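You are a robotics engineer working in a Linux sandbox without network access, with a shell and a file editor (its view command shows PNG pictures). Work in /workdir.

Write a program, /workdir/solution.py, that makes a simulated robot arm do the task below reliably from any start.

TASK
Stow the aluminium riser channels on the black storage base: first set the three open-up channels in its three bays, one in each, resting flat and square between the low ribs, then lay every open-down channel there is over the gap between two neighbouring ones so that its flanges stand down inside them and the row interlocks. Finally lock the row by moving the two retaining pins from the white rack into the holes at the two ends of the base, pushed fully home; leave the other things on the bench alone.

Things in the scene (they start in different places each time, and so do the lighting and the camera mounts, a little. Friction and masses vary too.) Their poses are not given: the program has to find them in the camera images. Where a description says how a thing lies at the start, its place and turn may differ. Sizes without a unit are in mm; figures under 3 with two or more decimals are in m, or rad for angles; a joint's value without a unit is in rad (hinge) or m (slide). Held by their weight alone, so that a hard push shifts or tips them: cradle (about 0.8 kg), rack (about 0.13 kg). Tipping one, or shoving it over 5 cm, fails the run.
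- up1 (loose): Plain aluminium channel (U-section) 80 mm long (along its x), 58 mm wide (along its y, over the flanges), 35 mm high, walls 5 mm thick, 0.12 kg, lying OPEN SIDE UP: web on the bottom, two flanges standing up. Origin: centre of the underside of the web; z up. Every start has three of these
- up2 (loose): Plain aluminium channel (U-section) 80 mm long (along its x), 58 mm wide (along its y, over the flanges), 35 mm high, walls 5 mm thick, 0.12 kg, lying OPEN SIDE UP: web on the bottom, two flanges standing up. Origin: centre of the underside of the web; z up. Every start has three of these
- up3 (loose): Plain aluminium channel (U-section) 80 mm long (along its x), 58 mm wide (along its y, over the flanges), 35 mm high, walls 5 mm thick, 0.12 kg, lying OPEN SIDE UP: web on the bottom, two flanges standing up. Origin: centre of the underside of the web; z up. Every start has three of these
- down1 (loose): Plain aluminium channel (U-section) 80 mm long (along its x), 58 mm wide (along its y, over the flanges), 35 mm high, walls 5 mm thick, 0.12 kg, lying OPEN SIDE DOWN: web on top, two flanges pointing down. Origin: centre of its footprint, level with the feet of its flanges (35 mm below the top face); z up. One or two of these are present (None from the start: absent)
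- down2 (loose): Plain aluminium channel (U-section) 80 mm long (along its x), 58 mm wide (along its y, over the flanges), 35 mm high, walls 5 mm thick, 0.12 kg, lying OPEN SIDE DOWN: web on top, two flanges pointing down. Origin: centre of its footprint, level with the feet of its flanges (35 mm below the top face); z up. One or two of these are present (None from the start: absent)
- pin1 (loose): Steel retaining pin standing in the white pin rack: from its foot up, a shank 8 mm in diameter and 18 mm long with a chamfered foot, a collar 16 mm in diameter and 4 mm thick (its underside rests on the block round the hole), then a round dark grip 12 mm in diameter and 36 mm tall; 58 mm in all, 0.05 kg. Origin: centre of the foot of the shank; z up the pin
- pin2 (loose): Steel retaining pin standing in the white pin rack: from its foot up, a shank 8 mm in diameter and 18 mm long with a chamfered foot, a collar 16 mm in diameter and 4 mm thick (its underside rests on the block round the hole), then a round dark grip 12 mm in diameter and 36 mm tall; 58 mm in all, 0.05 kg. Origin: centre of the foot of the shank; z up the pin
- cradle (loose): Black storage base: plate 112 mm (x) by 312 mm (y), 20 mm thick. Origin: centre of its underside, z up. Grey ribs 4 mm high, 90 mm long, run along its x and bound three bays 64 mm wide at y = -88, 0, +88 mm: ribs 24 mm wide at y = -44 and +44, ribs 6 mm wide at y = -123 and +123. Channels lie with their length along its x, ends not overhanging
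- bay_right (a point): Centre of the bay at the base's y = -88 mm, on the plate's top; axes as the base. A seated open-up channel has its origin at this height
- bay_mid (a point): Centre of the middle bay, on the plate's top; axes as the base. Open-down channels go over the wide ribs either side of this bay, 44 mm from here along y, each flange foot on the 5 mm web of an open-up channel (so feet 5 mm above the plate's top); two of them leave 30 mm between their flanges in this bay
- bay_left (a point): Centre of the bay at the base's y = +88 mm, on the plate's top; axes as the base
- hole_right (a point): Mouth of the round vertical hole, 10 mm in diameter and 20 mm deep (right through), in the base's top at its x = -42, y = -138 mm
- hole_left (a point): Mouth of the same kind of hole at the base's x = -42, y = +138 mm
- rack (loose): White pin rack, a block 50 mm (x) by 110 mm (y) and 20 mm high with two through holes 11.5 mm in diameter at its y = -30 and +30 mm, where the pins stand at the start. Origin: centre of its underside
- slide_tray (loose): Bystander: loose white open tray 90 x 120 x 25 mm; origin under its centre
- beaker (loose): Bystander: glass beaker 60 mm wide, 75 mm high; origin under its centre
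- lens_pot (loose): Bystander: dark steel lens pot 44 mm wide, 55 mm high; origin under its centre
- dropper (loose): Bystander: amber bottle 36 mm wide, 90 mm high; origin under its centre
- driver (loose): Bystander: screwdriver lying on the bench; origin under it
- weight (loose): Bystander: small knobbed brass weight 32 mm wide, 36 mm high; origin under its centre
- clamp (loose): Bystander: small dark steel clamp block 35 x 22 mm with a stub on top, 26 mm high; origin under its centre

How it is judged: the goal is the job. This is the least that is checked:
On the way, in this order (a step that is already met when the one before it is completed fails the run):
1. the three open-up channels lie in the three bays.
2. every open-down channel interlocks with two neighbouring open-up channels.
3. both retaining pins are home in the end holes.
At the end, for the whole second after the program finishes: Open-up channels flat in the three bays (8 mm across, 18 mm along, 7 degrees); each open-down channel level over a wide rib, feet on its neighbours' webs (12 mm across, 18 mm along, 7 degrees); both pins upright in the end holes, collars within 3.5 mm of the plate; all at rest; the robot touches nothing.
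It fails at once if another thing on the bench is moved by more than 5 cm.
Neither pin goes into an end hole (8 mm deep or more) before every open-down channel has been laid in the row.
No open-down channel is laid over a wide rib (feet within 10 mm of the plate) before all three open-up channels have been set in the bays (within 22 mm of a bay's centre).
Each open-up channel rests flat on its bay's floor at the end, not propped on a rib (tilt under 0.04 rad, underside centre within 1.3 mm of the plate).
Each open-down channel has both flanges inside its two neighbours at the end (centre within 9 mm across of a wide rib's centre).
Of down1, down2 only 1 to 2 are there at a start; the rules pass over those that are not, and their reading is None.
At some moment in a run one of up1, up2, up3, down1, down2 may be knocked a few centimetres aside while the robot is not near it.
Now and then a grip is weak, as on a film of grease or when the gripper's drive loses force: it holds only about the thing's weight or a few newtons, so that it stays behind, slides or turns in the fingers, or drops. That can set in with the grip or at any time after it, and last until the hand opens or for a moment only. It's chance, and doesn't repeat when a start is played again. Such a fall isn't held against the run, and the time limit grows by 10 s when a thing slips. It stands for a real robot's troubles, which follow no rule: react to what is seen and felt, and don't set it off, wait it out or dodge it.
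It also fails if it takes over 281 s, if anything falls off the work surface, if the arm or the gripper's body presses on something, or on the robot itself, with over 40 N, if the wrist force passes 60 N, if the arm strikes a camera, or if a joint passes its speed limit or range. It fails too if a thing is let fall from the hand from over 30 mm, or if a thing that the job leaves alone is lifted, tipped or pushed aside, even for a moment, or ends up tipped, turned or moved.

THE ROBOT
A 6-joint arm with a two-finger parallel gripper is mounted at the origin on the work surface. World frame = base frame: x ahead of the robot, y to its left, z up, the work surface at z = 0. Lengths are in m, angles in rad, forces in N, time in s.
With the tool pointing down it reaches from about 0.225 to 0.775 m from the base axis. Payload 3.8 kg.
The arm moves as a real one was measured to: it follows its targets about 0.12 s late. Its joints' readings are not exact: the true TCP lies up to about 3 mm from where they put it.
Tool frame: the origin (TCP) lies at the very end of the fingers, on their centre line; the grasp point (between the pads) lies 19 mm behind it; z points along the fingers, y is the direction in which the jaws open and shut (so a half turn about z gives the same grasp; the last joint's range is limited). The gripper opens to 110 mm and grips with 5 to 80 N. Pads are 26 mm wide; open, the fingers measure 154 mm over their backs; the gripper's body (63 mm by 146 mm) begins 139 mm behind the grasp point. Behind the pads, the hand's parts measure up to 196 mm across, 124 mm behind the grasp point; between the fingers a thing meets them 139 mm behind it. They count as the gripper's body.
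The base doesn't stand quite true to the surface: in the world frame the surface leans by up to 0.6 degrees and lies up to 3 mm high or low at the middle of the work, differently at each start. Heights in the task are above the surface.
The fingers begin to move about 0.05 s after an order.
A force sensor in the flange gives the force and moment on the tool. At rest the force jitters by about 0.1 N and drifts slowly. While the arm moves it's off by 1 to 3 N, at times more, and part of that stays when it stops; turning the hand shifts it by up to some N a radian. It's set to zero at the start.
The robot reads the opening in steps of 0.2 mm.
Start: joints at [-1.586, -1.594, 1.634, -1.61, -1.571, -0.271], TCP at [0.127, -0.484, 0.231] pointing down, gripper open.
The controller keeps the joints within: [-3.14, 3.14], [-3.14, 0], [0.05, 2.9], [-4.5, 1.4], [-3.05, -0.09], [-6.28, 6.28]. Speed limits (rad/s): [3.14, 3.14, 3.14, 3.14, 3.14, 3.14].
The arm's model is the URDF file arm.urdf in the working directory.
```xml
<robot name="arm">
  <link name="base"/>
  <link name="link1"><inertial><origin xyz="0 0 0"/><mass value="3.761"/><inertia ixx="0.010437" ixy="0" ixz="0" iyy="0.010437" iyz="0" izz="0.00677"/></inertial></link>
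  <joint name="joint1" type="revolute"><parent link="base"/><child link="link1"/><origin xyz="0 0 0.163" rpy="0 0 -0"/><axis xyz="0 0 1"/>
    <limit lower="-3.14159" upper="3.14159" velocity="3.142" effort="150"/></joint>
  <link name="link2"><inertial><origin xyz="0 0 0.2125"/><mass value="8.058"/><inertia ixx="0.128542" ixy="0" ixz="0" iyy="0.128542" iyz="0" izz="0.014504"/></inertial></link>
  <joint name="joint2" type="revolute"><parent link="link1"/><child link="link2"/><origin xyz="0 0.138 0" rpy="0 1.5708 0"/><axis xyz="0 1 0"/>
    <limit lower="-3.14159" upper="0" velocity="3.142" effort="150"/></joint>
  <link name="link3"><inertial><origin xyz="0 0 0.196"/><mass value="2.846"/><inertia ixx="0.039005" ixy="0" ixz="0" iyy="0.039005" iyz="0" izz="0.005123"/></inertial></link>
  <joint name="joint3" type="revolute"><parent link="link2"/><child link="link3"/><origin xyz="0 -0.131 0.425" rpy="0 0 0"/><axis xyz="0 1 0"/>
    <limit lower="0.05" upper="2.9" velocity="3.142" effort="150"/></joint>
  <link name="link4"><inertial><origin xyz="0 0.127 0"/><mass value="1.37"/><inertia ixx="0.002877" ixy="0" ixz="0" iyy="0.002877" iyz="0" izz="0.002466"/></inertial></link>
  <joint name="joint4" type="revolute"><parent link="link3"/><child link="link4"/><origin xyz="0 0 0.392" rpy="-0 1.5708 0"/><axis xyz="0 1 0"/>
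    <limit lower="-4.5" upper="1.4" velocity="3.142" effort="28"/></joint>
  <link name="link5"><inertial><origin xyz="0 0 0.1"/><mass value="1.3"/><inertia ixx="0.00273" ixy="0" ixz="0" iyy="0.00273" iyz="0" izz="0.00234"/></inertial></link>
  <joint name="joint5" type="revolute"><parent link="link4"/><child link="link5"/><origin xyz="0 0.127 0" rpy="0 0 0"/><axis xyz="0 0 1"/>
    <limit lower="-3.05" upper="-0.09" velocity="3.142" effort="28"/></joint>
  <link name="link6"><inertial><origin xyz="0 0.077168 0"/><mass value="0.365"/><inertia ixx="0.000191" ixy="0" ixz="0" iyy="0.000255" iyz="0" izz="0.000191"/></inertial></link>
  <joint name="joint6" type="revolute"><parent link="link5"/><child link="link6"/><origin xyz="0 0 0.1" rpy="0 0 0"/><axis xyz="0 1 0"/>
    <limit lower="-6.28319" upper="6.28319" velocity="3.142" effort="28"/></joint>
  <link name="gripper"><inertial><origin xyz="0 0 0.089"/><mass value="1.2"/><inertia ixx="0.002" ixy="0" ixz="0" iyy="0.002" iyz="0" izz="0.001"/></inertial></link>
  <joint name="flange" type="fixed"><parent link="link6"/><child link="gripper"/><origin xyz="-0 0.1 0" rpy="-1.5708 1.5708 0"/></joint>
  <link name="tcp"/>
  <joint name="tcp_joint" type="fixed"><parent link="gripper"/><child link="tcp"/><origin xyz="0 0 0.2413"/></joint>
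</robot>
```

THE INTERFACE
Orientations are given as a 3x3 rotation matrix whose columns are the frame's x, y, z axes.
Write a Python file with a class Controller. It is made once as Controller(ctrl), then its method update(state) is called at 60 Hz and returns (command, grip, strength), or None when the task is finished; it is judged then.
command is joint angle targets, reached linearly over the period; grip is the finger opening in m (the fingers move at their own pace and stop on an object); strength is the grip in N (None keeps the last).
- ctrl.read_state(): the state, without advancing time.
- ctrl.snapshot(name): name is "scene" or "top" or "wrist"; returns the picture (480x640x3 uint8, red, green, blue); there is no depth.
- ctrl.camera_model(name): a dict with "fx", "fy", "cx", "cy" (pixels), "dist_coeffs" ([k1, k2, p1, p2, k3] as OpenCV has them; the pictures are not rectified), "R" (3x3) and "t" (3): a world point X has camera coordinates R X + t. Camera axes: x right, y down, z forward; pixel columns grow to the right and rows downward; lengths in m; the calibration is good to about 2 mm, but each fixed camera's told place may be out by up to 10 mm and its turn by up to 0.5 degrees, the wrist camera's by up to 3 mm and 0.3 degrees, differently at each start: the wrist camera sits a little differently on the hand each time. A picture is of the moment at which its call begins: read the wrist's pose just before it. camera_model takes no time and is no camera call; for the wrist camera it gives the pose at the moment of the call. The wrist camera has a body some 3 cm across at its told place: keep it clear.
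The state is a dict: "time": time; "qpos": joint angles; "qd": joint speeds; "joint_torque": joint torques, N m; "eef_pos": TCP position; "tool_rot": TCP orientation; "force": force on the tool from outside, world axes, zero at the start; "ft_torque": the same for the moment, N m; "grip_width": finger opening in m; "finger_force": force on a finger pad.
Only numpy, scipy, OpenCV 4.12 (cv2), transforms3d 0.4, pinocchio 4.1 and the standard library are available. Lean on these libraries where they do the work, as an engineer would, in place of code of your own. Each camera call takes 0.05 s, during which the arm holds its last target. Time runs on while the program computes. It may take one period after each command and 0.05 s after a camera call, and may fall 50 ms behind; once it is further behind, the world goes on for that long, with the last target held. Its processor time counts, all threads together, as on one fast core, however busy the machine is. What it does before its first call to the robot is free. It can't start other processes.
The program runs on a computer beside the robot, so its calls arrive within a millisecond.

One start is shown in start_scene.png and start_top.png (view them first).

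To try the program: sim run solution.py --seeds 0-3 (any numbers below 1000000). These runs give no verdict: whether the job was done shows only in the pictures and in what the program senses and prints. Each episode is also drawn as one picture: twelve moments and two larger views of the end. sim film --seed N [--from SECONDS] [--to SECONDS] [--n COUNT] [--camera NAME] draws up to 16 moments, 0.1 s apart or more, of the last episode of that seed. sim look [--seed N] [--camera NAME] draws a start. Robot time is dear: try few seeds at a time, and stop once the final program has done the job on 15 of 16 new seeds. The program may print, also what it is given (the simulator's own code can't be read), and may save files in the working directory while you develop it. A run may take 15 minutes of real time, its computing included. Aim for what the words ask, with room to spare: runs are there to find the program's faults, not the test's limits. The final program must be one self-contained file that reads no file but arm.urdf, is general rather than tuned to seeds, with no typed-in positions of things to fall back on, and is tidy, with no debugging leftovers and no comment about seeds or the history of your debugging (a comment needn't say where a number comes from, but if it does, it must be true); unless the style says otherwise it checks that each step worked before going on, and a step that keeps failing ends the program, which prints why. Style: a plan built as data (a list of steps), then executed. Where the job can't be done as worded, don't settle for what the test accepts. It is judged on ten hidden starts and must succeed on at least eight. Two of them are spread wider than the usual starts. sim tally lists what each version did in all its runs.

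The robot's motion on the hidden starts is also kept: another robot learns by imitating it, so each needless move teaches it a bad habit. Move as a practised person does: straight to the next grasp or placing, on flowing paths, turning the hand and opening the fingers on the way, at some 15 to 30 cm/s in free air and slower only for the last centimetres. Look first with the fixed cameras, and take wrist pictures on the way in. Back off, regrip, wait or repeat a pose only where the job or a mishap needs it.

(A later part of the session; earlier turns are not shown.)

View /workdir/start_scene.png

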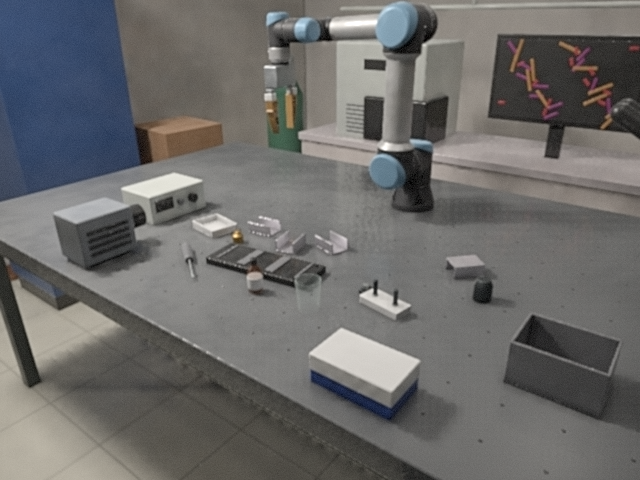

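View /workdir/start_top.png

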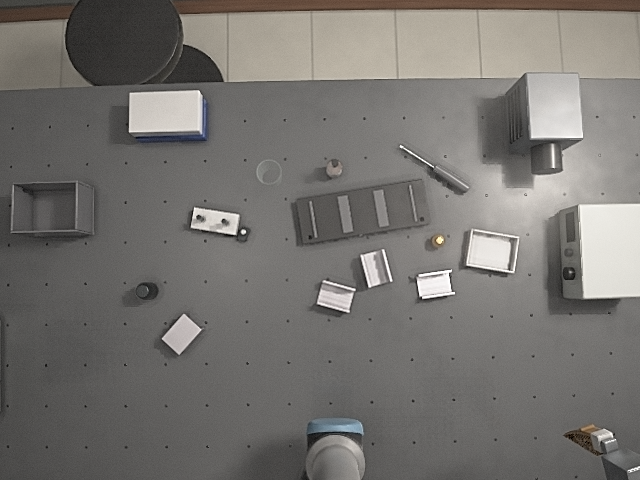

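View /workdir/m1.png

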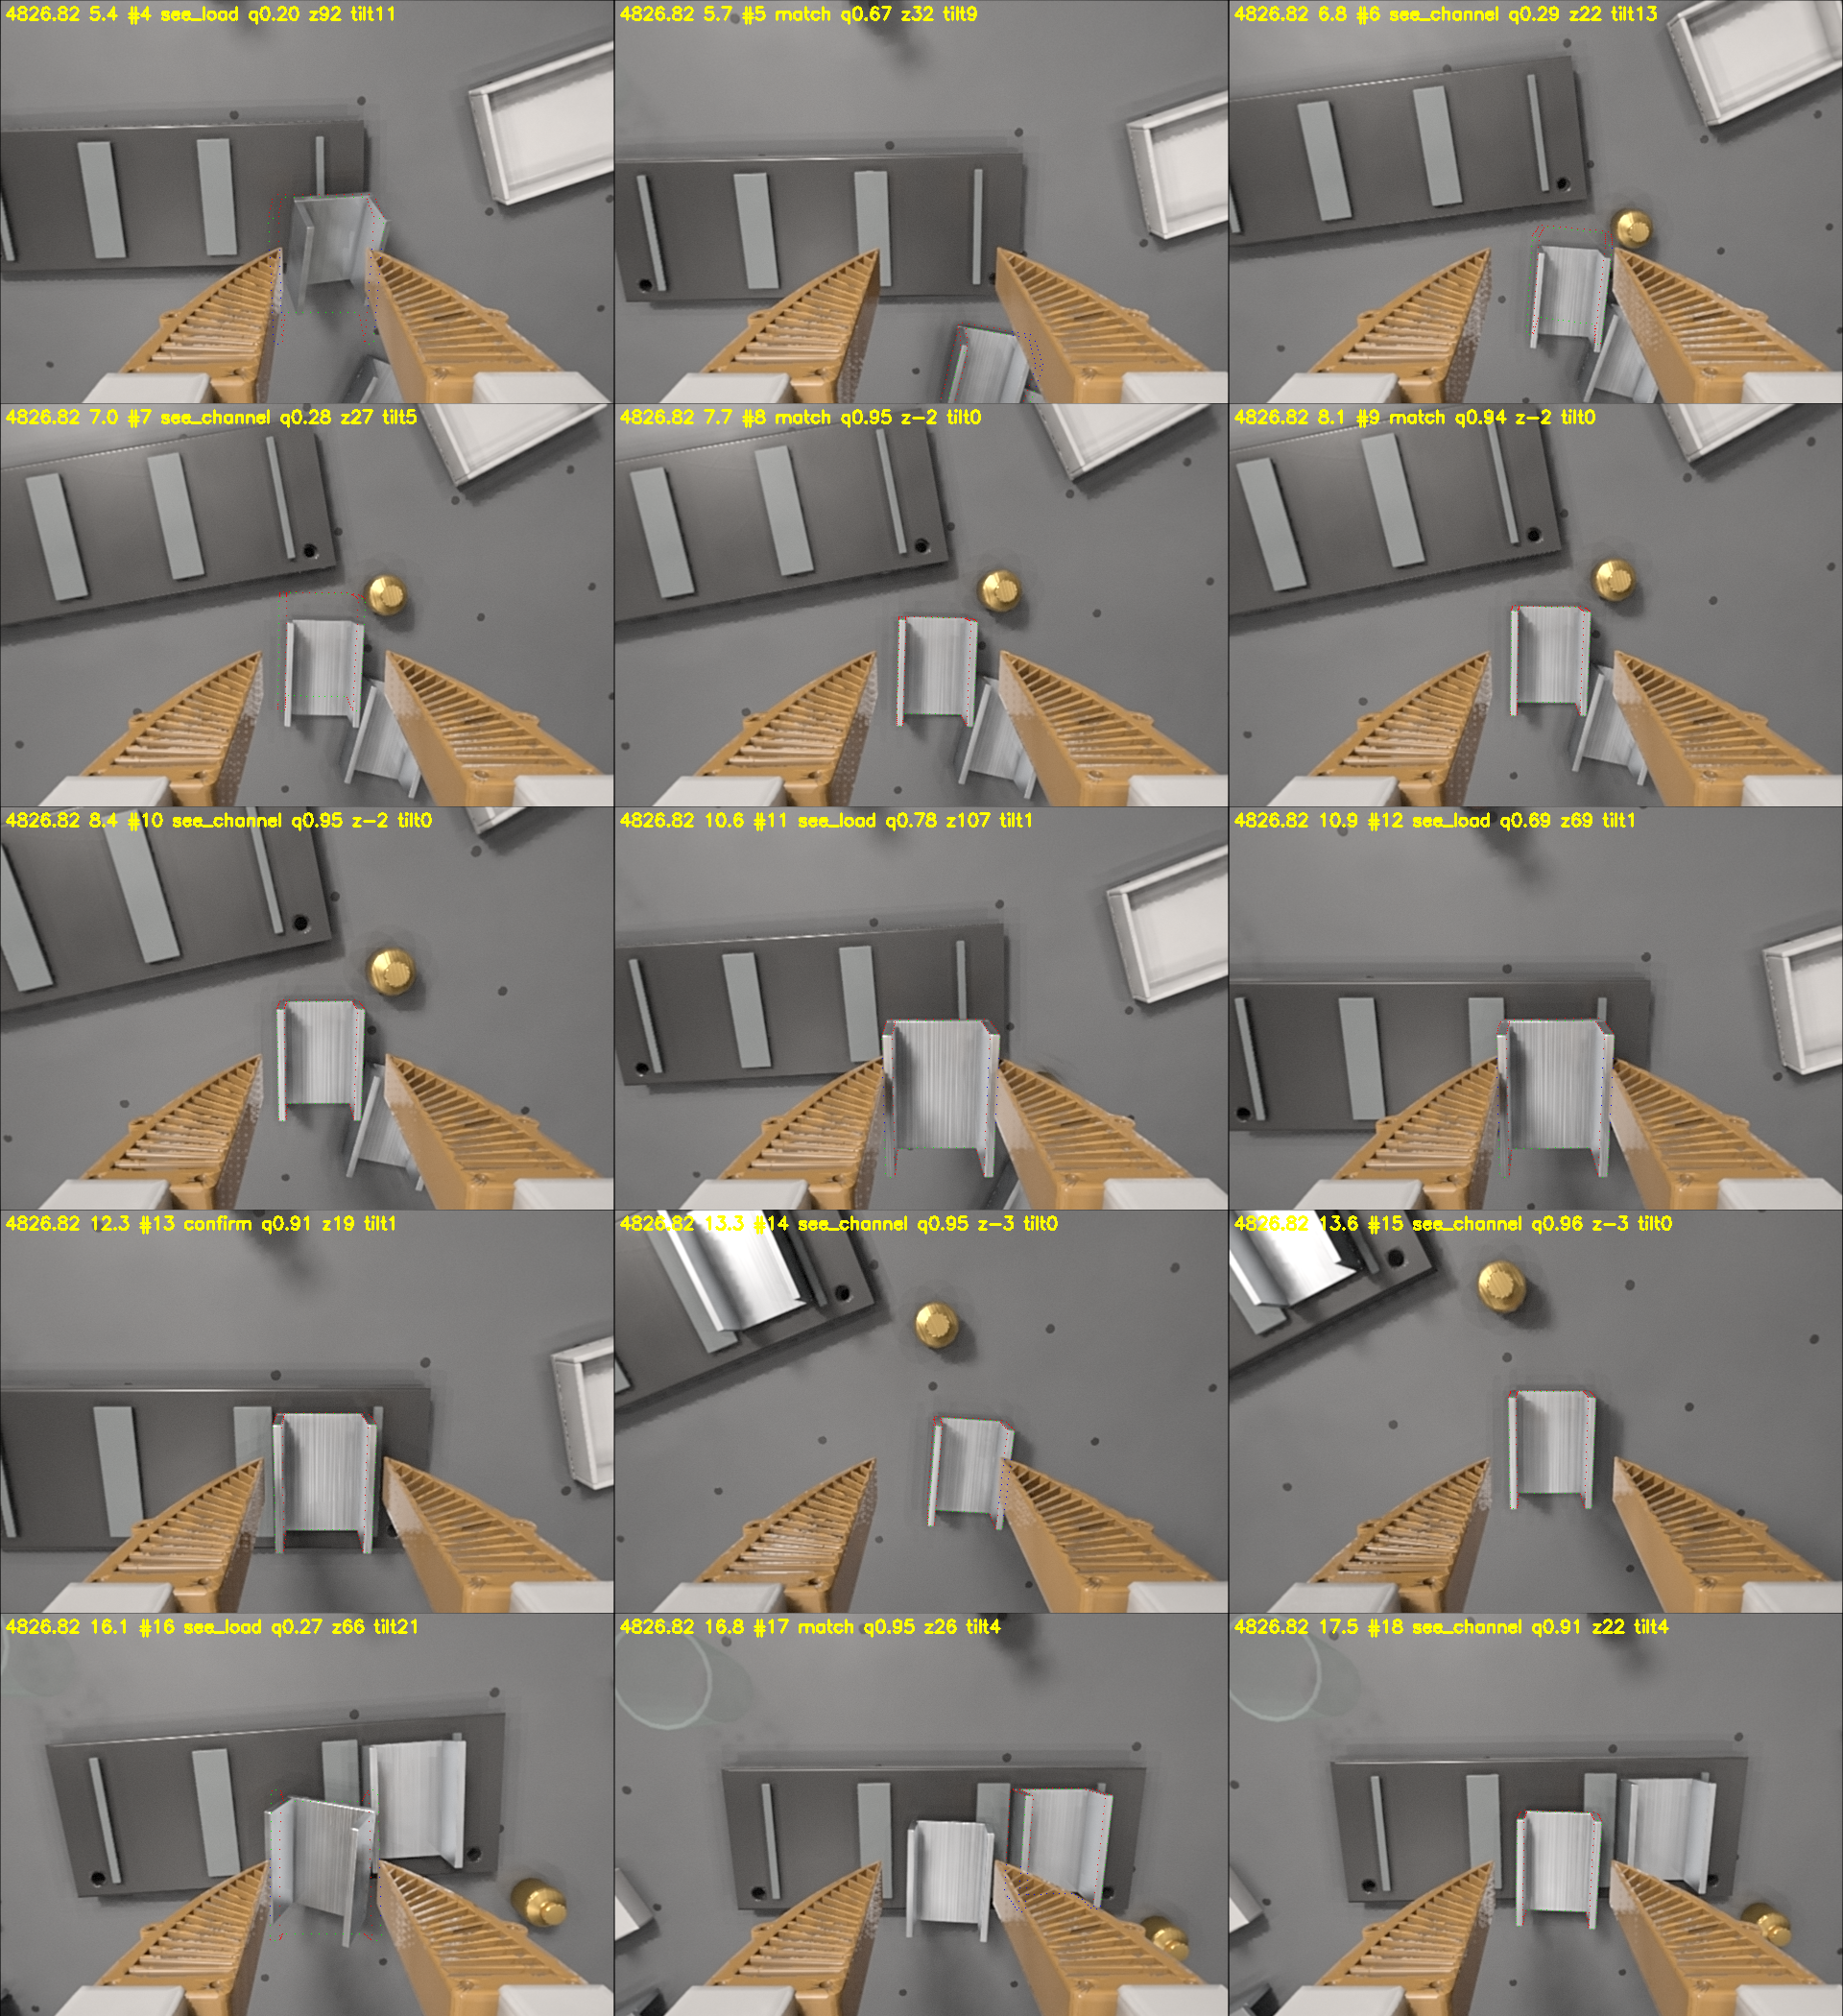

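View /workdir/m0.png

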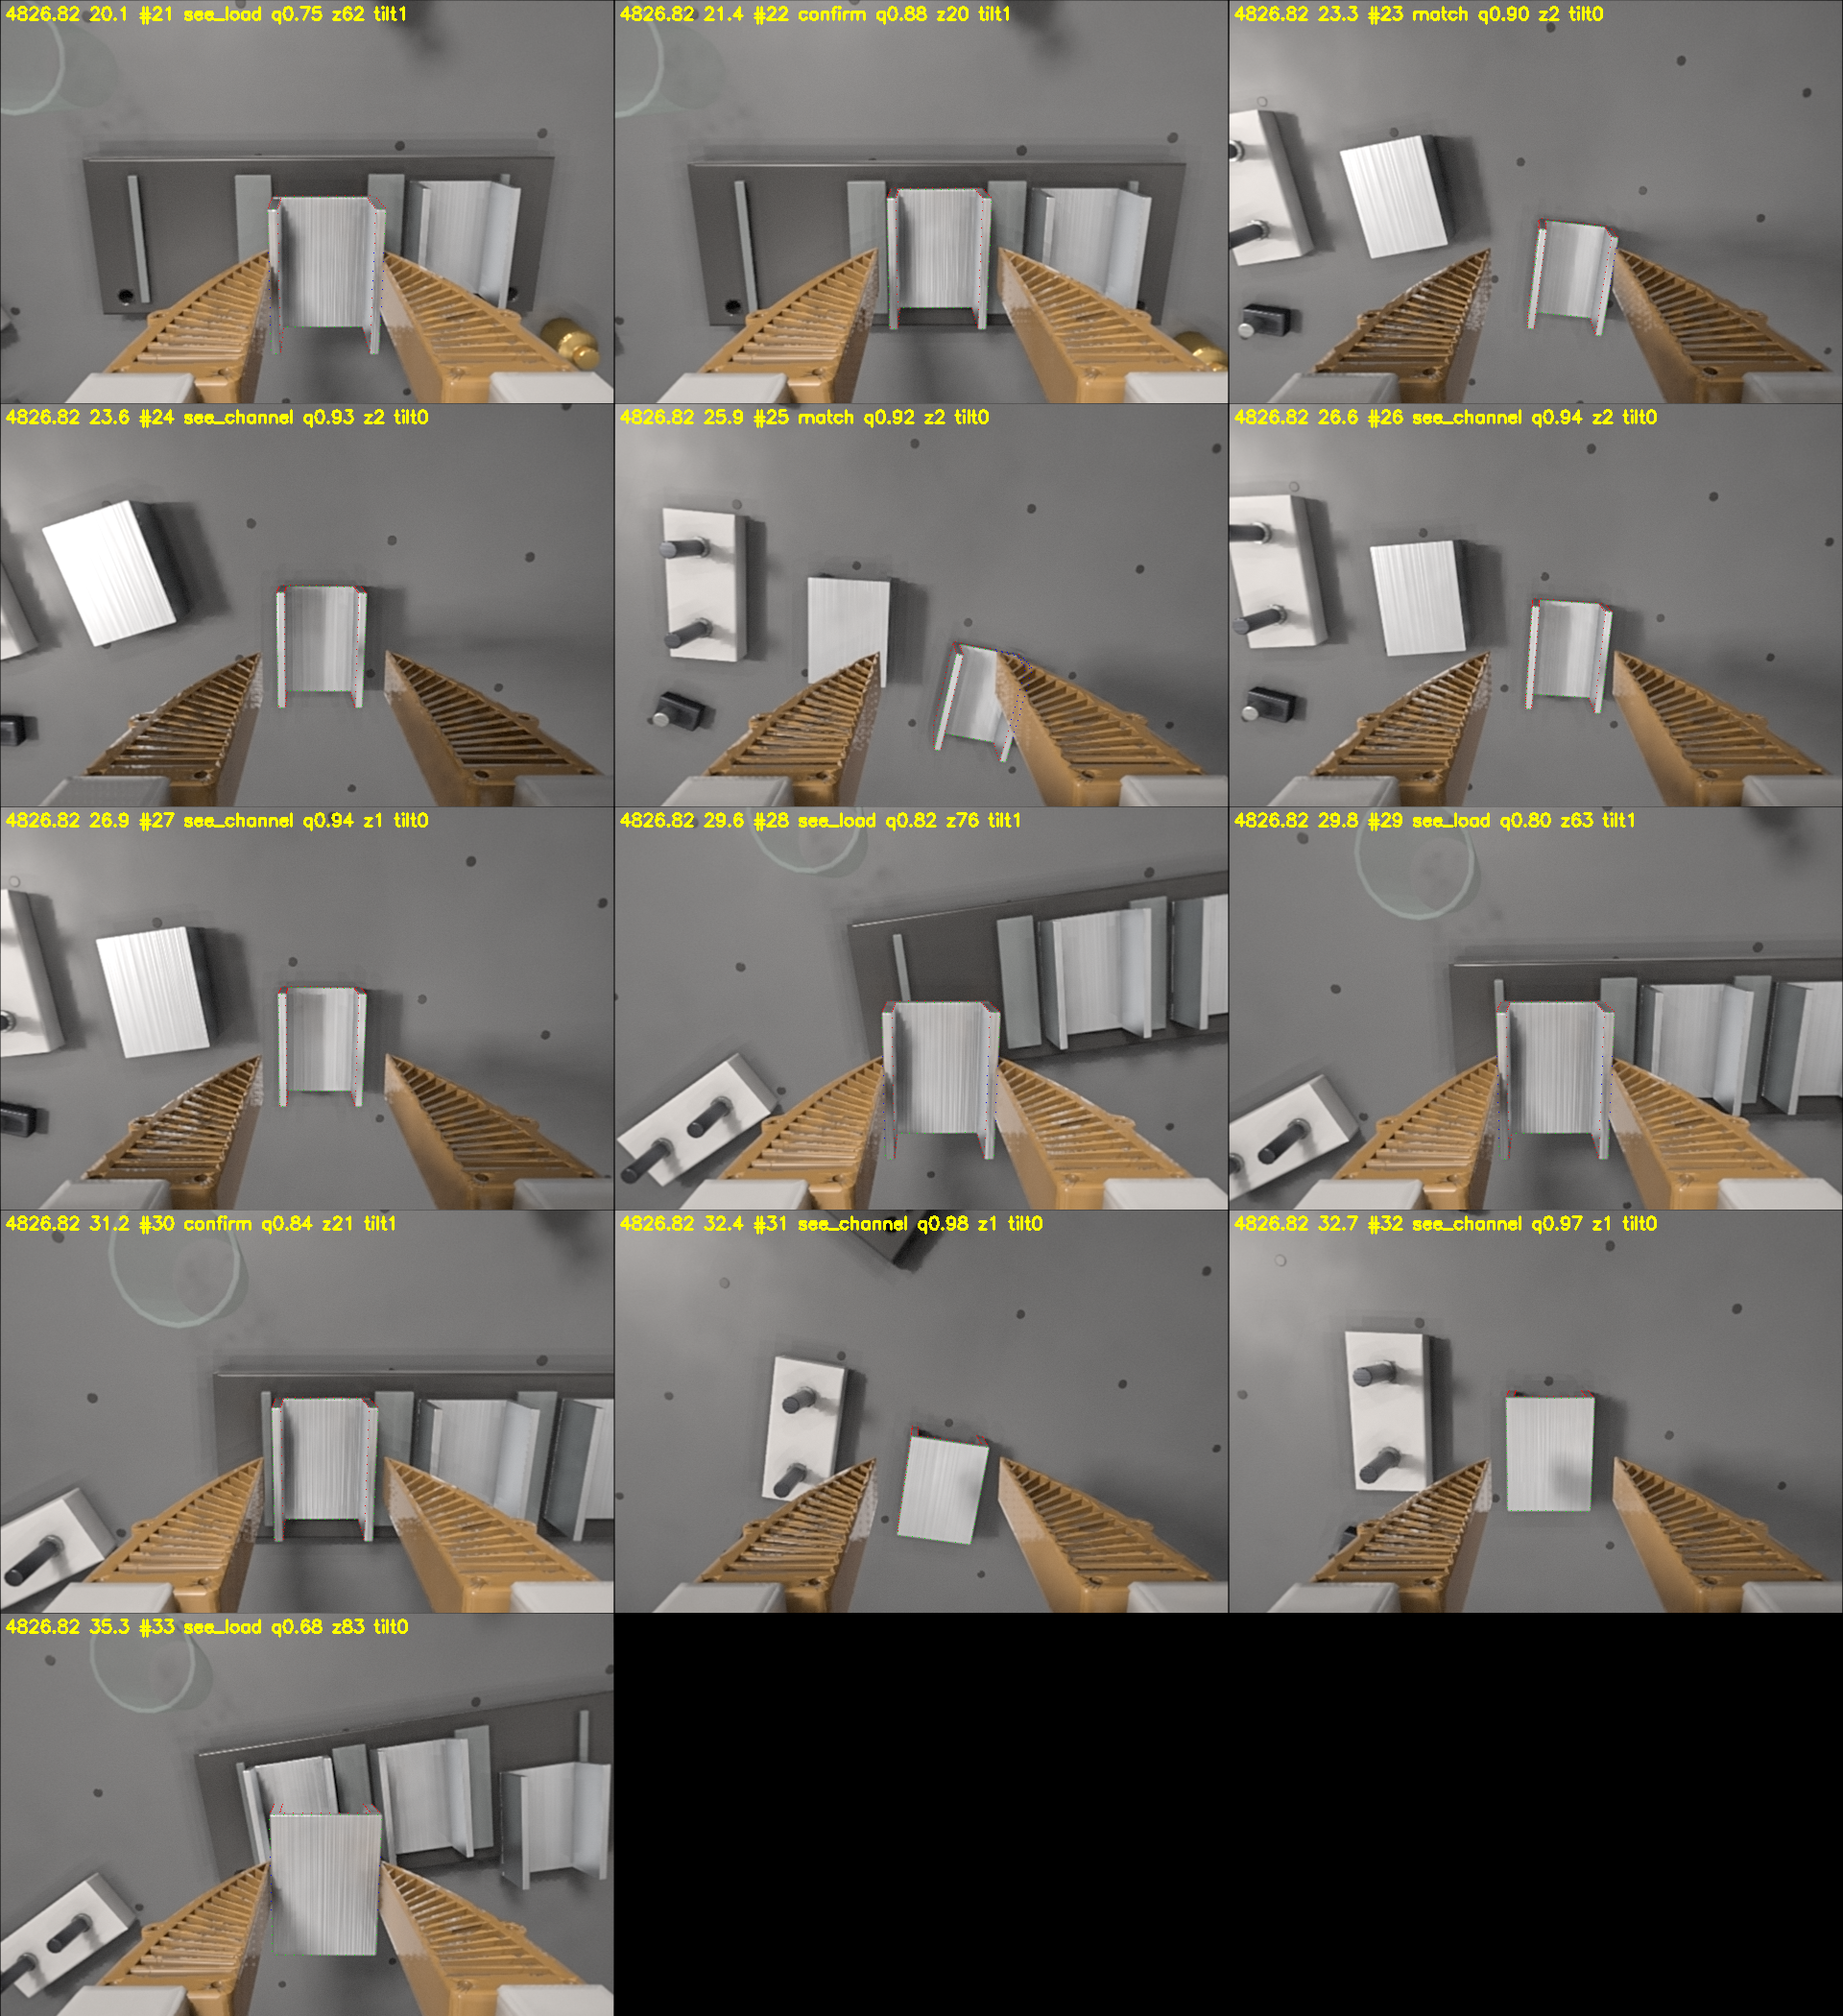

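```bash
cd /workdir; python3 - <<'E'
from ed import *
# ---- vision
between("    def fit(self, shape","    def nearest_edges(",'''    def in_sight(self, shape, T, behind):
        """The shape's edge points that this picture shows.

        `behind` lists (shape, pose) of things that may hide them. Returns their places, pixels,
        normals in the picture and tangents, which are lit, and the share of lit points shown.
        """
        eye = self.eye
        points, tangents, lit = shape.outline(apply(inv(T), eye))
        points, ahead = apply(T, [points, points + MM * tangents])
        pixels = self.project(points)
        along = self.project(ahead) - pixels
        length = norm(along, axis=1)
        use = (self.sample(pixels, self.clear) > 0.5) & (length > 0.25 * length.max())
        for other, place in behind:
            use &= ~other.hides(apply(inv(place), eye), apply(inv(place), points), 1.5 * MM)
        normals = (along[use] / length[use, None])[:, ::-1] * (1, -1)
        return points[use], pixels[use], normals, tangents[use], lit[use], use[lit].mean()

    def fit(self, shape, T, slack, reaches=(4, 3, 2, 2), behind=(), enough=0.3):
        """Move the pose T until the shape's edges lie on the picture's, within `reaches` pixels.

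        Returns the pose and its quality: the share of the lit edges in sight that were found,
        less if under `enough` of them are in sight.
        """
        stiffness = np.diag(np.maximum(slack, 1e-6) ** -2.0)
        moved = np.zeros(6)
        for reach in reaches:
            points, pixels, normals, _, lit, shown = self.in_sight(shape, T, behind)
            if lit.sum() < 8:
                return T, 0.0
            offsets, weights = self.nearest_edges(pixels, normals, lit, reach)
            pull = np.stack([((self.project(points + 1e-4 * axis) - pixels) * normals).sum(1) / 1e-4
                             for axis in np.eye(3)], 1)
            J = np.hstack([pull @ T[:3, :3], np.cross(points - T[:3, 3], pull) @ T[:3, :3]])
            step = np.zeros(6)
            for scale in reach / np.arange(1, 5):
                w = weights / (1 + ((offsets - J @ step) / scale) ** 2) ** 2
                step = np.linalg.solve(J.T @ (w[:, None] * J) + stiffness,
                                       J.T @ (w * offsets) - stiffness @ moved)
            moved += step
            change = pose(step[:3])
            change[:3, :3] = Rotation.from_rotvec(step[3:]).as_matrix()
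            T = T @ change
        found = weights * np.exp(-0.5 * ((offsets - J @ step) / 0.6) ** 2)
        return T, found[lit].mean() * min(1, shown / enough)

    def support(self, shape, T, behind):
        """Share found of a channel's ends or of its sides, whichever is less; 1 if out of sight."""
        _, pixels, normals, tangents, lit, _ = self.in_sight(shape, T, behind)
        groups = [lit & (np.abs(tangents[:, axis]) > 0.5) for axis in (0, 1)]
        return min((self.nearest_edges(pixels[g], normals[g], lit[g], 2)[1].mean()
                    for g, least in zip(groups, (12, 6)) if g.sum() >= least), default=1.0)

    def discount(self, shape, T):
        """Mark the edges of a thing that is accounted for, so that no other is fitted to them."""
        _, pixels, normals, _, _, _ = self.in_sight(shape, T, ())
        along = normals[:, ::-1] * (-5, 5)
        lines = np.rint(np.stack([pixels - along, pixels + along], 1)).astype(np.int32)
        cv2.polylines(self.unclaimed, list(lines), False, 0, 3)

''')
rep("        return offsets * any_edge, any_edge * peak ** 2 / (peak ** 2 + 25) * np.where(lit, 1, 0.3)",
'''        weights = any_edge * peak ** 2 / (peak ** 2 + 25) * np.where(lit, 1, 0.3)
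        return offsets * any_edge, weights * self.sample(pixels, self.unclaimed)''')
rep("        self.T = np.eye(4)\n","        self.unclaimed = np.ones_like(self.clear)               # 0 on the edges of known things\n        self.T = np.eye(4)\n")
rep("for image in (self.grey, self.clear))","for image in (self.grey, self.clear * self.unclaimed))")
rep('''        super().__init__([], [((0, 0, 0), (0, 0, 58))],
''','''        super().__init__([], [((x, y, 0), (x, y, 58)) for x in (-6, 6) for y in (-6, 6)],
''')
rep("def turned(T, degrees):",'''def box(T, low, high):
    """The corners of a box given in the frame T."""
    return apply(T, list(itertools.product(*zip(low, high))))


def turned(T, degrees):''')
rep('''            view.blank(apply(view.tool, list(itertools.product(
                (-0.015, 0.03), (side * pad, side * 0.1), (-0.115, -0.16)))))
        return view
''','''            view.blank(box(view.tool, (-0.015, side * pad, -0.115), (0.03, side * 0.1, -0.16)))
        return view

    def from_top(self):
        """A picture of the top camera, less what the arm hides."""
        view = View(self.ctrl.snapshot("top"), self.ctrl.camera_model("top"))
        pinocchio.forwardKinematics(self.model, self.data, np.asarray(self.state["qpos"]))
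        joints = [pose(self.data.oMi[k].translation) for k in range(3, 7)]
        for link in zip(joints, joints[1:]):
            view.blank(np.vstack([box(end, (-0.07,) * 3, (0.07,) * 3) for end in link]))
        view.blank(np.vstack([box(self.tool, (-0.03, -0.06, 0), (0.03, 0.06, 0)),
                              box(self.tool, (-0.115, -0.11, -0.15), (0.05, 0.11, -0.3))]))
        return view
''')
# ---- bench
rep('''    slot: np.ndarray = None     # once stowed: its pose in the base's frame
''','''    slot: np.ndarray = None     # once stowed: its pose in the base's frame
    tries: int = 0
''')
rep("    slot: np.ndarray\n    tries: int = 0\n","    slot: np.ndarray            # in the base's frame; None to set the thing aside\n")
rep("TRIES = 5                  # of one step, before the program gives up","TRIES = 7                  # with one thing, before the program gives up")
rep("        self.holes = {} ","        self.to_top = None          # takes the base's pose to where the top camera sees it\n        self.vacated = []           # poses on the bench from which a channel was taken\n        self.holes = {} ")
rep("        self.clutter = self.find_clutter(view)\n","        self.clutter = self.find_clutter(view)\n        self.top_base = self.base.pose\n")
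rep('''        if thing is self.base:
''','''        if thing is self.base:
            if self.to_top is None:
                self.to_top = self.top_base @ inv(T)
''')
rep('''    def stowed(self, but=None):
        return [(t.shape, t.pose) for t in self.things if t.slot is not None and t is not but]
''','''    def stowed(self, but=None):
        return [(t.shape, t.pose) for t in self.things if t.slot is not None and t is not but]

    def on_base(self, thing):
        return thing.pose[2, 3] > self.floor(thing.pose) + 0.01

    def free_place(self, thing):
        """The nearest place on the bench that a channel has left and nothing has come to since."""
        others = [other for other in self.channels + self.pins if other is not thing]
        return min(self.vacated, key=lambda T: apart(T, thing.pose)
                   + any(apart(T, other.pose) < 0.1 for other in others))
''')
rep('''def make_plan(''','''def sits(T, wanted, play):
    """Whether a channel at T lies level at the wanted pose, its corners within `play` across."""
    off = inv(wanted) @ T
    return (abs(off[0, 3]) < 0.01 and abs(off[1, 3]) + 0.04 * abs(off[1, 0]) < play
            and abs(off[2, 3]) < 0.005 and tilt_of(off) < 0.05)


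def make_plan(''')
# ---- job
between("    def run(self):\n        try:","    # ------------------------------------------------------------ moving",'''    def run(self):
        try:
            self.arm.calibrate()
            self.bench = Bench(self.arm.from_top())
            plan = make_plan(self.bench, self.arm.goal[:2])
            while step := self.next_step(plan):
                yield from self.execute(step)
            print("The row is stowed and locked.")
        except GiveUp as reason:
            print(f"Stopped: {reason}.")
            self.rise(HIGH)
        while self.arm.strokes:
            yield

    def next_step(self, plan):
        """The first step that is not done, or no longer; what is in its way is set aside first."""
        bench = self.bench
        undone = [step for step in plan if step.thing.slot is None]
        if self.load is not None:
            step = next(step for step in undone if step.thing is self.load)
            return Step(self.load, "clear", None) if self.hindered(step) else step
        if undone and undone[0].thing.shape is OPEN_UP:
            places = (undone[0].thing.pose, bench.base.pose @ undone[0].slot)
            for cover in bench.channels:
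                if (cover.shape is OPEN_DOWN and bench.on_base(cover)
                        and any(apart(cover.pose, T) < 0.09 for T in places)):
                    return Step(cover, "clear", None)
        return undone[0] if undone else None

    def hindered(self, step):
        """Whether a channel that has come out of its place keeps the load from going in."""
        bench = self.bench
        if step.thing.shape is PIN:
            return False
        for other in bench.channels:
            if other is not step.thing and other.slot is None and bench.on_base(other):
                across = abs((inv(bench.base.pose @ step.slot) @ other.pose)[1, 3])
                if across < (0.1 if other.lost or step.thing.shape is OPEN_DOWN else 0.08):
                    return True
        return False

    def execute(self, step):
        """One try at a step. It is done when its thing has a slot."""
        arm, thing = self.arm, step.thing
        thing.tries += 1
        if thing.tries > TRIES:
            raise GiveUp(f"{thing.name} is not in the {step.place} after {TRIES} tries")
        try:
            if thing.lost:
                yield from self.look_for(thing)
                if self.claim(step, thing.pose):
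                    return
            if self.load is None:
                yield from self.fetch(thing)
            if step.slot is None:
                yield from self.set_aside(thing)
                return
            yield from (self.insert(step) if thing.shape is PIN else self.lay(step))
            yield from self.let_go()
            yield from self.confirm(step)
        except Mishap as mishap:
            self.report(thing, mishap)
            arm.halt()
            for _ in range(10):
                yield
            arm.usual_force, self.unsure = np.array(arm.state["force"]), True

    def claim(self, step, T):
        """Count the step as done if its thing, seen at T, is in its place."""
        bench, thing = self.bench, step.thing
        if step.slot is None:
            return False
        if thing.shape is PIN:
            home = bench.holes[step.place]
            good = tilt_of(T) < 0.1 and norm(T[:3, 3] - home[:3, 3]) < 0.004
        else:
            good = sits(T, bench.base.pose @ step.slot, 0.0035)
        if good:
            thing.pose, thing.slot, thing.lost, thing.fallen = T, step.slot, False, False
        return good

    def report(self, thing, what):
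        print(f"{self.arm.state['time']:.1f} s, {thing.name}: {what}.")

''')
rep('''print(f"{arm.state['time']:.1f} s, {thing.name}: the grip feels weak.")''','self.report(thing, "the grip feels weak")')
rep('''print(f"{arm.state['time']:.1f} s, {self.load.name}: it stopped short of home.")''','self.report(self.load, "it stopped short of home")')
rep('''        self.grasp, self.unsure = choose(thing), False
''','''        thing.fallen |= thing.slot is not None
        thing.slot, self.grasp, self.unsure = None, choose(thing), False
''')
rep('''0.04 if thing.fallen else 0.1, 0.22) + 0.05)
        except Mishap:
            thing.lost = True
            raise
''','''0.04 if thing.fallen else 0.1, 0.22))
        except Mishap:
            thing.lost = True
            raise
        if self.check_row_from_top():
            raise Mishap("it must wait until the row is put right")
        if not is_pin and not thing.fallen:
            self.bench.vacated.append(thing.pose)
''')
between("    def see_channel(","    def see_pin(",'''    def see_channel(self, view, thing, close):
        """Measure a channel; if it stood on the bench, allow for its having been knocked aside."""
        slack = FREE if thing.fallen else RESTING
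        T, quality = view.fit(thing.shape, thing.pose, slack, (6, 4, 2, 2), self.bench.stowed())
        if not thing.fallen and (quality < 0.6 or not close):
            others = [other for other in self.bench.things if other is not thing]
            found = view.search(thing.shape, turned(thing.pose, range(0, 180, 6)), 0.075, 0.002, 3)
            T, quality = best_of(view.fit(thing.shape, guess, slack) for _, guess in found
                                 if not any(covers(other, guess[:3, 3], 0) for other in others))
        if quality > 0.55:
            self.bench.seen_close(thing, T)
        elif close:
            raise Mishap("it is not where it was")

''')
between("    def match(","    def look_for(",'''    def spot_channel(self, view, thing, centre):
        """The pose of a channel that lies near the centre, level or tilted, or None."""
        flat = self.bench.on_floor(pose(centre[:3, 3]))
        tilts = [(0, 0)] + [tilt for a in (-0.85, -0.55, -0.25, 0.25, 0.55, 0.85) for tilt in ((a, 0), (0, a))]
        for heights, tilts, least in (((0, 0.022), tilts[:1], 0.8), ((0.01, 0.035, 0.055), tilts, 0.55)):
            families = [turned(flat @ pose((0, 0, z), 0, *tilt), range(0, 180, 6))
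                        for z in heights for tilt in tilts]
            T, quality = view.match(thing.shape, families, 0.11, FREE)
            if quality > least and T[2, 3] > self.bench.floor(T) - 0.008:
                other_way = OPEN_UP if thing.shape is OPEN_DOWN else OPEN_DOWN
                if view.fit(other_way, T, FREE, (8, 4, 2, 2), enough=0.8)[1] > quality + 0.1:
                    raise GiveUp(f"{thing.name} has fallen wrong side up")
                return T
        return None

    def spot_pin(self, view, thing, centre):
        """The pose of a pin that stands in a hole or lies near the centre, or None."""
        bench = self.bench
        holes = ([(PIN_IN_RACK, bench.rack.pose @ hole) for hole in RACK_HOLES]
                 + [(PIN_IN_BASE, home) for home in bench.holes.values()])
        for shape, place in holes:
            if not any(pin is not thing and apart(pin.pose, place) < 0.01 for pin in bench.pins):
                T, quality = view.fit(shape, place, SHIFTED, (5, 3, 2, 2), enough=0.8)
                if quality > 0.55:
                    return T
        families = [turned(bench.on_floor(pose(centre[:3, 3]), z) @ PIN_LYING, range(0, 360, 8))
                    for z in (0, 0.022)]
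        T, quality = view.match(PIN, families, 0.11, LYING)
        return T if quality > 0.6 else None

''')
between("    def look_for(","    # ------------------------------------------------------------ stowing",'''    def look_for(self, thing):
        """Find a thing with the wrist camera: from where the hand is, then from above and around."""
        arm, bench, last = self.arm, self.bench, thing.pose
        spot = self.spot_pin if thing.shape is PIN else self.spot_channel
        offsets = [(0, 0), (-0.12, 0), (0, 0.15), (0.1, 0), (0, -0.15)]
        for offset in [None] * int(apart(arm.tool, last) < 0.1) + offsets:
            if offset is None:
                centre = last
                yield from self.until(self.rise(bench.floor(last) + HIGH) - 0.2, 2 * BUMP)
                arm.opening = 0.07
                yield from self.until(arm.clock + 0.25, 2 * BUMP)
            else:
                centre = pose((*offset, 0)) @ last
                above = pose(centre[:3, 3], arm.goal[3]) @ pose((0.04, 0, 0)) @ DOWNWARD
                above[:2, 3] *= min(1, 0.72 / norm(above[:2, 3]))
                yield from self.until((yield from self.cross(above, 0.13, 0.11)))
            view = yield from arm.picture()
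            self.see_base(view)
            for other in bench.things:
                if other is not thing and not other.lost and other.shape is not PIN:
                    T, quality = view.fit(other.shape, other.pose, RESTING, (6, 4, 2), bench.stowed(other))
                    if quality > 0.5:
                        view.discount(other.shape, T)
            T = spot(view, thing, centre)
            if T is not None:
                in_rack = thing.shape is PIN and tilt_of(T) < 0.1 and covers(bench.rack, T[:3, 3], 0)
                thing.pose, thing.fallen, thing.lost, thing.close_seen = T, not in_rack, False, True
                return
        raise GiveUp(f"{thing.name} cannot be found")

    # ------------------------------------------------------------ watching the row

    def check_row(self, view):
        """See that the channels stowed so far, as far as a wrist picture shows them, still sit."""
        bench = self.bench
        for thing in bench.channels:
            if thing.slot is None:
                continue
            behind = bench.stowed(thing) + self.load_in(view)
            wanted = bench.base.pose @ thing.slot
            T, quality = view.fit(thing.shape, wanted, SEATED, (6, 3, 2), behind, enough=0.8)
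            if view.support(thing.shape, T, behind) < 0.3 or (quality > 0.7 and not sits(T, wanted, 0.004)):
                self.report(thing, "it has come out of its place")
                T, quality = view.match(thing.shape, [turned(wanted, range(-42, 43, 6))], 0.05, FREE)
                thing.slot, thing.fallen, thing.lost = None, True, quality < 0.75
                thing.pose = wanted if thing.lost else T

    def check_row_from_top(self):
        """The same with the top camera; returns whether a channel has been knocked aside."""
        bench = self.bench
        if not bench.stowed():
            return False
        view, knocked = self.arm.from_top(), False
        for thing in bench.channels:
            if thing.slot is not None:
                behind = [(shape, bench.to_top @ T) for shape, T in bench.stowed(thing)]
                wanted = bench.to_top @ bench.base.pose @ thing.slot
                T, _ = view.fit(thing.shape, wanted, SHIFTED, (3, 2), behind)
                if view.support(thing.shape, T, behind) < 0.3:
                    self.report(thing, "it has been knocked out of its place")
                    thing.slot, thing.lost, knocked = None, True, True
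        return knocked

''')
between("    def see_base(","        T, quality = view.fit(BASE",'''    def load_in(self, view):
        return [(self.load.shape, view.tool @ self.grasp.hold)] if self.load else []

    def see_base(self, view):
        bench, base = self.bench, self.bench.base
        behind = bench.stowed() + self.load_in(view)
''')
rep('''            T, quality = max((T, quality), view.fit(BASE, guess, RESTING, behind=behind), key=lambda f: f[1])''','''            T, quality = best_of([(T, quality), view.fit(BASE, guess, RESTING, behind=behind)])''')
rep("T, quality = max([(T, quality + 0.05)] + fits, key=lambda f: f[1])","T, quality = best_of([(T, quality + 0.05)] + fits)")
rep("        T, quality = max(fits, key=lambda f: f[1])\n","        T, quality = best_of(fits)\n")
rep("def box(T, low",'''def best_of(fits):
    return max(fits, key=lambda fit: fit[1], default=(None, 0.0))


def box(T, low''')
rep("    def in_sight(",'''    def match(self, shape, families, reach, slack):
        """The best fit that searches from several lists of guesses lead to."""
        found = sorted((f for guesses in families for f in self.search(shape, guesses, reach, 0.002)),
                       key=lambda f: -f[0])
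        return best_of(self.fit(shape, T, slack, enough=0.8) for _, T in found[:2 * len(families) + 2])

    def in_sight(''')
rep('''                raise Mishap("the base cannot be made out")
''','''                raise Mishap("the base cannot be made out")
            self.check_row(view)
            if self.hindered(step):
                raise Mishap("it must wait until the row is put right")
''')
rep("[(PIN, view.tool @ grasp.hold)] + self.bench.stowed())","self.bench.stowed() + self.load_in(view))")
rep("    def insert(",'''    def set_aside(self, thing):
        """Put a channel back on the bench."""
        arm, grasp, place = self.arm, self.grasp, self.bench.free_place(thing)
        tool = min((T @ inv(grasp.hold) for T in (place, place @ HALF_TURN)), key=arm.turn_cost)
        yield from self.until((yield from self.cross(tool, self.carrying_height(tool, HIGH))) - 0.3)
        yield from self.until(arm.glide(tool[2, 3] + 0.035, HEIGHT, 0.15, 0.3) - 0.25)
        yield from self.feel_down(tool[2, 3] + 0.008, tool[2, 3] - 0.006, TOUCH)
        yield from self.let_go()
        thing.lost = thing.fallen = False

    def insert(''')
rep('''        yield from self.until(arm.clock + 0.18, 2 * BUMP)
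''','''        self.check_row_from_top()
        yield from self.until(arm.clock + 0.13, 2 * BUMP)
''')
between("        thing.slot = step.slot\n        if thing.shape is PIN:","\n\nclass Controller",'''        if thing.shape is PIN:
            T, quality = view.fit(PIN_IN_BASE, bench.holes[step.place], SHIFTED, (5, 3, 2, 2))
        else:
            thing.slot = step.slot      # so that it counts as hiding the base
            self.see_base(view)
            thing.slot = None
            T, quality = view.fit(thing.shape, bench.base.pose @ step.slot, SEATED, (6, 3, 2, 2))
        if quality < (0.35 if thing.shape is PIN else 0.5) or not self.claim(step, T):
            raise Mishap(f"it does not sit properly in the {step.place}")
        self.check_row(view)
''')
rep("    def __init__(self, ctrl, arm):\n        self.ctrl, self.arm = ctrl, arm\n","    def __init__(self, arm):\n        self.arm = arm\n")
rep("Job(ctrl, self.arm)","Job(self.arm)")
save()
E
python3 - <<'E'
s=open('/workdir/devtail.py').read()
s=s.replace("_fd=Job","""_vs=View.support
def _sup(s,shape,T,b):
    r=_vs(s,shape,T,b); _L.setdefault('sup',[]).append((s.id,_names.get(id(shape)),s.tool is None,T.copy(),r)); return r
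View.support=_sup
_si=sits
def sits(T,w,play):
    r=_si(T,w,play); _L.setdefault('sits',[]).append((len(_L['pics'])-1,play,inv(w)@T,r)); return r
_fd=Job""")
open('/workdir/devtail.py','w').write(s)
E
python3 t1.py | tr '|' '\n' | awk '{printf $3" "}'; time ./go.sh 7-14
```

```text
4 5 4 5 4 5 4 4 4 4 4 4 5 4 5 4 5 4 4 4 5 4 4 5 4 4 4 4 4 4 4 5 4 4 4 5 5 5 5 5  seed 7: ran (45.68 s, 2.85 s of it while the program computed)
  peaks (forces smoothed over 0.04 s; joint_speed as a share of its limit): {'wrist_N': 52.83, 'joint_speed': 0.77}
  printed:
    21.3 s, open-down channel 1: the grip feels weak.
       [weak 11.9 N at 21.32 open-down channel 1]
    31.4 s, open-down channel 1: it has come out of its place.
    35.0 s, open-down channel 1: the fingers did not close on it.
    37.3 s, open-down channel 1: it is not where it was.
    37.8 s, open-down channel 1: the hand met something.
    40.5 s, open-down channel 1: it is not where it was.
    43.0 s, open-down channel 1: it is not where it was.
    Stopped: open-down channel 1 has fallen wrong side up.
       [r1799225355.12.pkl]
seed 8: ran (42.56 s, 0.69 s of it while the program computed)
  peaks (forces smoothed over 0.04 s; joint_speed as a share of its limit): {'wrist_N': 16.5, 'joint_speed': 0.48}
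  printed:
    The row is stowed and locked.
       [r1799225381.78.pkl]
seed 9: stopped at 53.34 s: the program stopped with an error, or used up its computing time (53.34 s, 0.94 s of it while the program computed)
  peaks (forces smoothed over 0.04 s; joint_speed as a share of its limit): {'wrist_N': 20.19, 'joint_speed': 0.52}
  printed:
    Traceback (most recent call last):
      File "/workdir/dev.py", line 1362, in update
        f='/workdir/data/r%.2f.pkl'%_tm.time(); _pk.dump(_L,open(f,'wb')); print('   [%s]'%f[14:])
                                                ~~~~~~~~^^^^^^^^^^^^^^^^^
    OSError: [Errno 27] File too large
    26.7 s, pin 1: the grip feels weak.
       [weak 7.1 N at 26.66 pin 1]
    39.0 s, open-up channel 3: it has come out of its place.
    The row is stowed and locked.
seed 10: stopped at 63.64 s: the program stopped with an error, or used up its computing time (63.64 s, 1.91 s of it while the program computed)
  peaks (forces smoothed over 0.04 s; joint_speed as a share of its limit): {'wrist_N': 17.61, 'joint_speed': 0.47}
  printed:
    Traceback (most recent call last):
      File "/workdir/dev.py", line 1362, in update
        f='/workdir/data/r%.2f.pkl'%_tm.time(); _pk.dump(_L,open(f,'wb')); print('   [%s]'%f[14:])
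                                                ~~~~~~~~^^^^^^^^^^^^^^^^^
    OSError: [Errno 27] File too large
    20.6 s, open-up channel 2: it has been knocked out of its place.
    20.6 s, open-down channel 1: it must wait until the row is put right.
    41.9 s, open-up channel 3: it has come out of its place.
    The row is stowed and locked.
seed 11: stopped at 72.87 s: the force at the wrist passed 60 N (72.87 s, 4.6 s of it while the program computed)
  peaks (forces smoothed over 0.04 s; joint_speed as a share of its limit): {'wrist_N': 60.45, 'joint_speed': 0.62}
  printed:
    27.9 s, open-up channel 2: it has been knocked out of its place.
    27.9 s, pin 1: it must wait until the row is put right.
    60.0 s, open-down channel 1: it has come out of its place.
    69.8 s, open-up channel 1: it has come out of its place.
    72.7 s, open-up channel 1: it is not where it was.
seed 12: ran (48.73 s, 1.26 s of it while the program computed)
  peaks (forces smoothed over 0.04 s; joint_speed as a share of its limit): {'wrist_N': 17.91, 'joint_speed': 0.56}
  printed:
    12.1 s, open-up channel 1: the grip feels weak.
       [weak 12.0 N at 12.12 open-up channel 1]
    The row is stowed and locked.
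       [r1799225555.45.pkl]
seed 13: ran (38.83 s, 0.88 s of it while the program computed)
  peaks (forces smoothed over 0.04 s; joint_speed as a share of its limit): {'wrist_N': 16.73, 'joint_speed': 0.48}
  printed:
    The row is stowed and locked.
       [r1799225565.58.pkl]
seed 14: stopped at 94.63 s: the program stopped with an error, or used up its computing time (94.63 s, 1.33 s of it while the program computed)
  peaks (forces smoothed over 0.04 s; joint_speed as a share of its limit): {'wrist_N': 16.82, 'joint_speed': 0.55}
  printed:
    Traceback (most recent call last):
      File "/workdir/dev.py", line 1362, in update
        f='/workdir/data/r%.2f.pkl'%_tm.time(); _pk.dump(_L,open(f,'wb')); print('   [%s]'%f[14:])
                                                ~~~~~~~~^^^^^^^^^^^^^^^^^
    OSError: [Errno 27] File too large
    39.5 s, open-up channel 2: it has come out of its place.
    39.5 s, open-down channel 2: it has come out of its place.
    61.1 s, open-up channel 1: it has come out of its place.
    69.2 s, open-down channel 2: it is not where it was.
    90.0 s, open-down channel 1: the grip feels weak.
       [weak 12.3 N at 90.05 open-down channel 1]
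    The row is stowed and locked.
seed 7 drawn, picture: /workdir/pics/film_63_7.png
seed 8 drawn, picture: /workdir/pics/film_63_8.png
seed 9 drawn, picture: /workdir/pics/film_63_9.png
seed 10 drawn, picture: /workdir/pics/film_63_10.png
seed 11 drawn, picture: /workdir/pics/film_63_11.png
seed 12 drawn, picture: /workdir/pics/film_63_12.png
seed 13 drawn, picture: /workdir/pics/film_63_13.png
seed 14 drawn, picture: /workdir/pics/film_63_14.png
8 run

real	10m33.035s
user	0m0.065s
sys	0m0.016s
```

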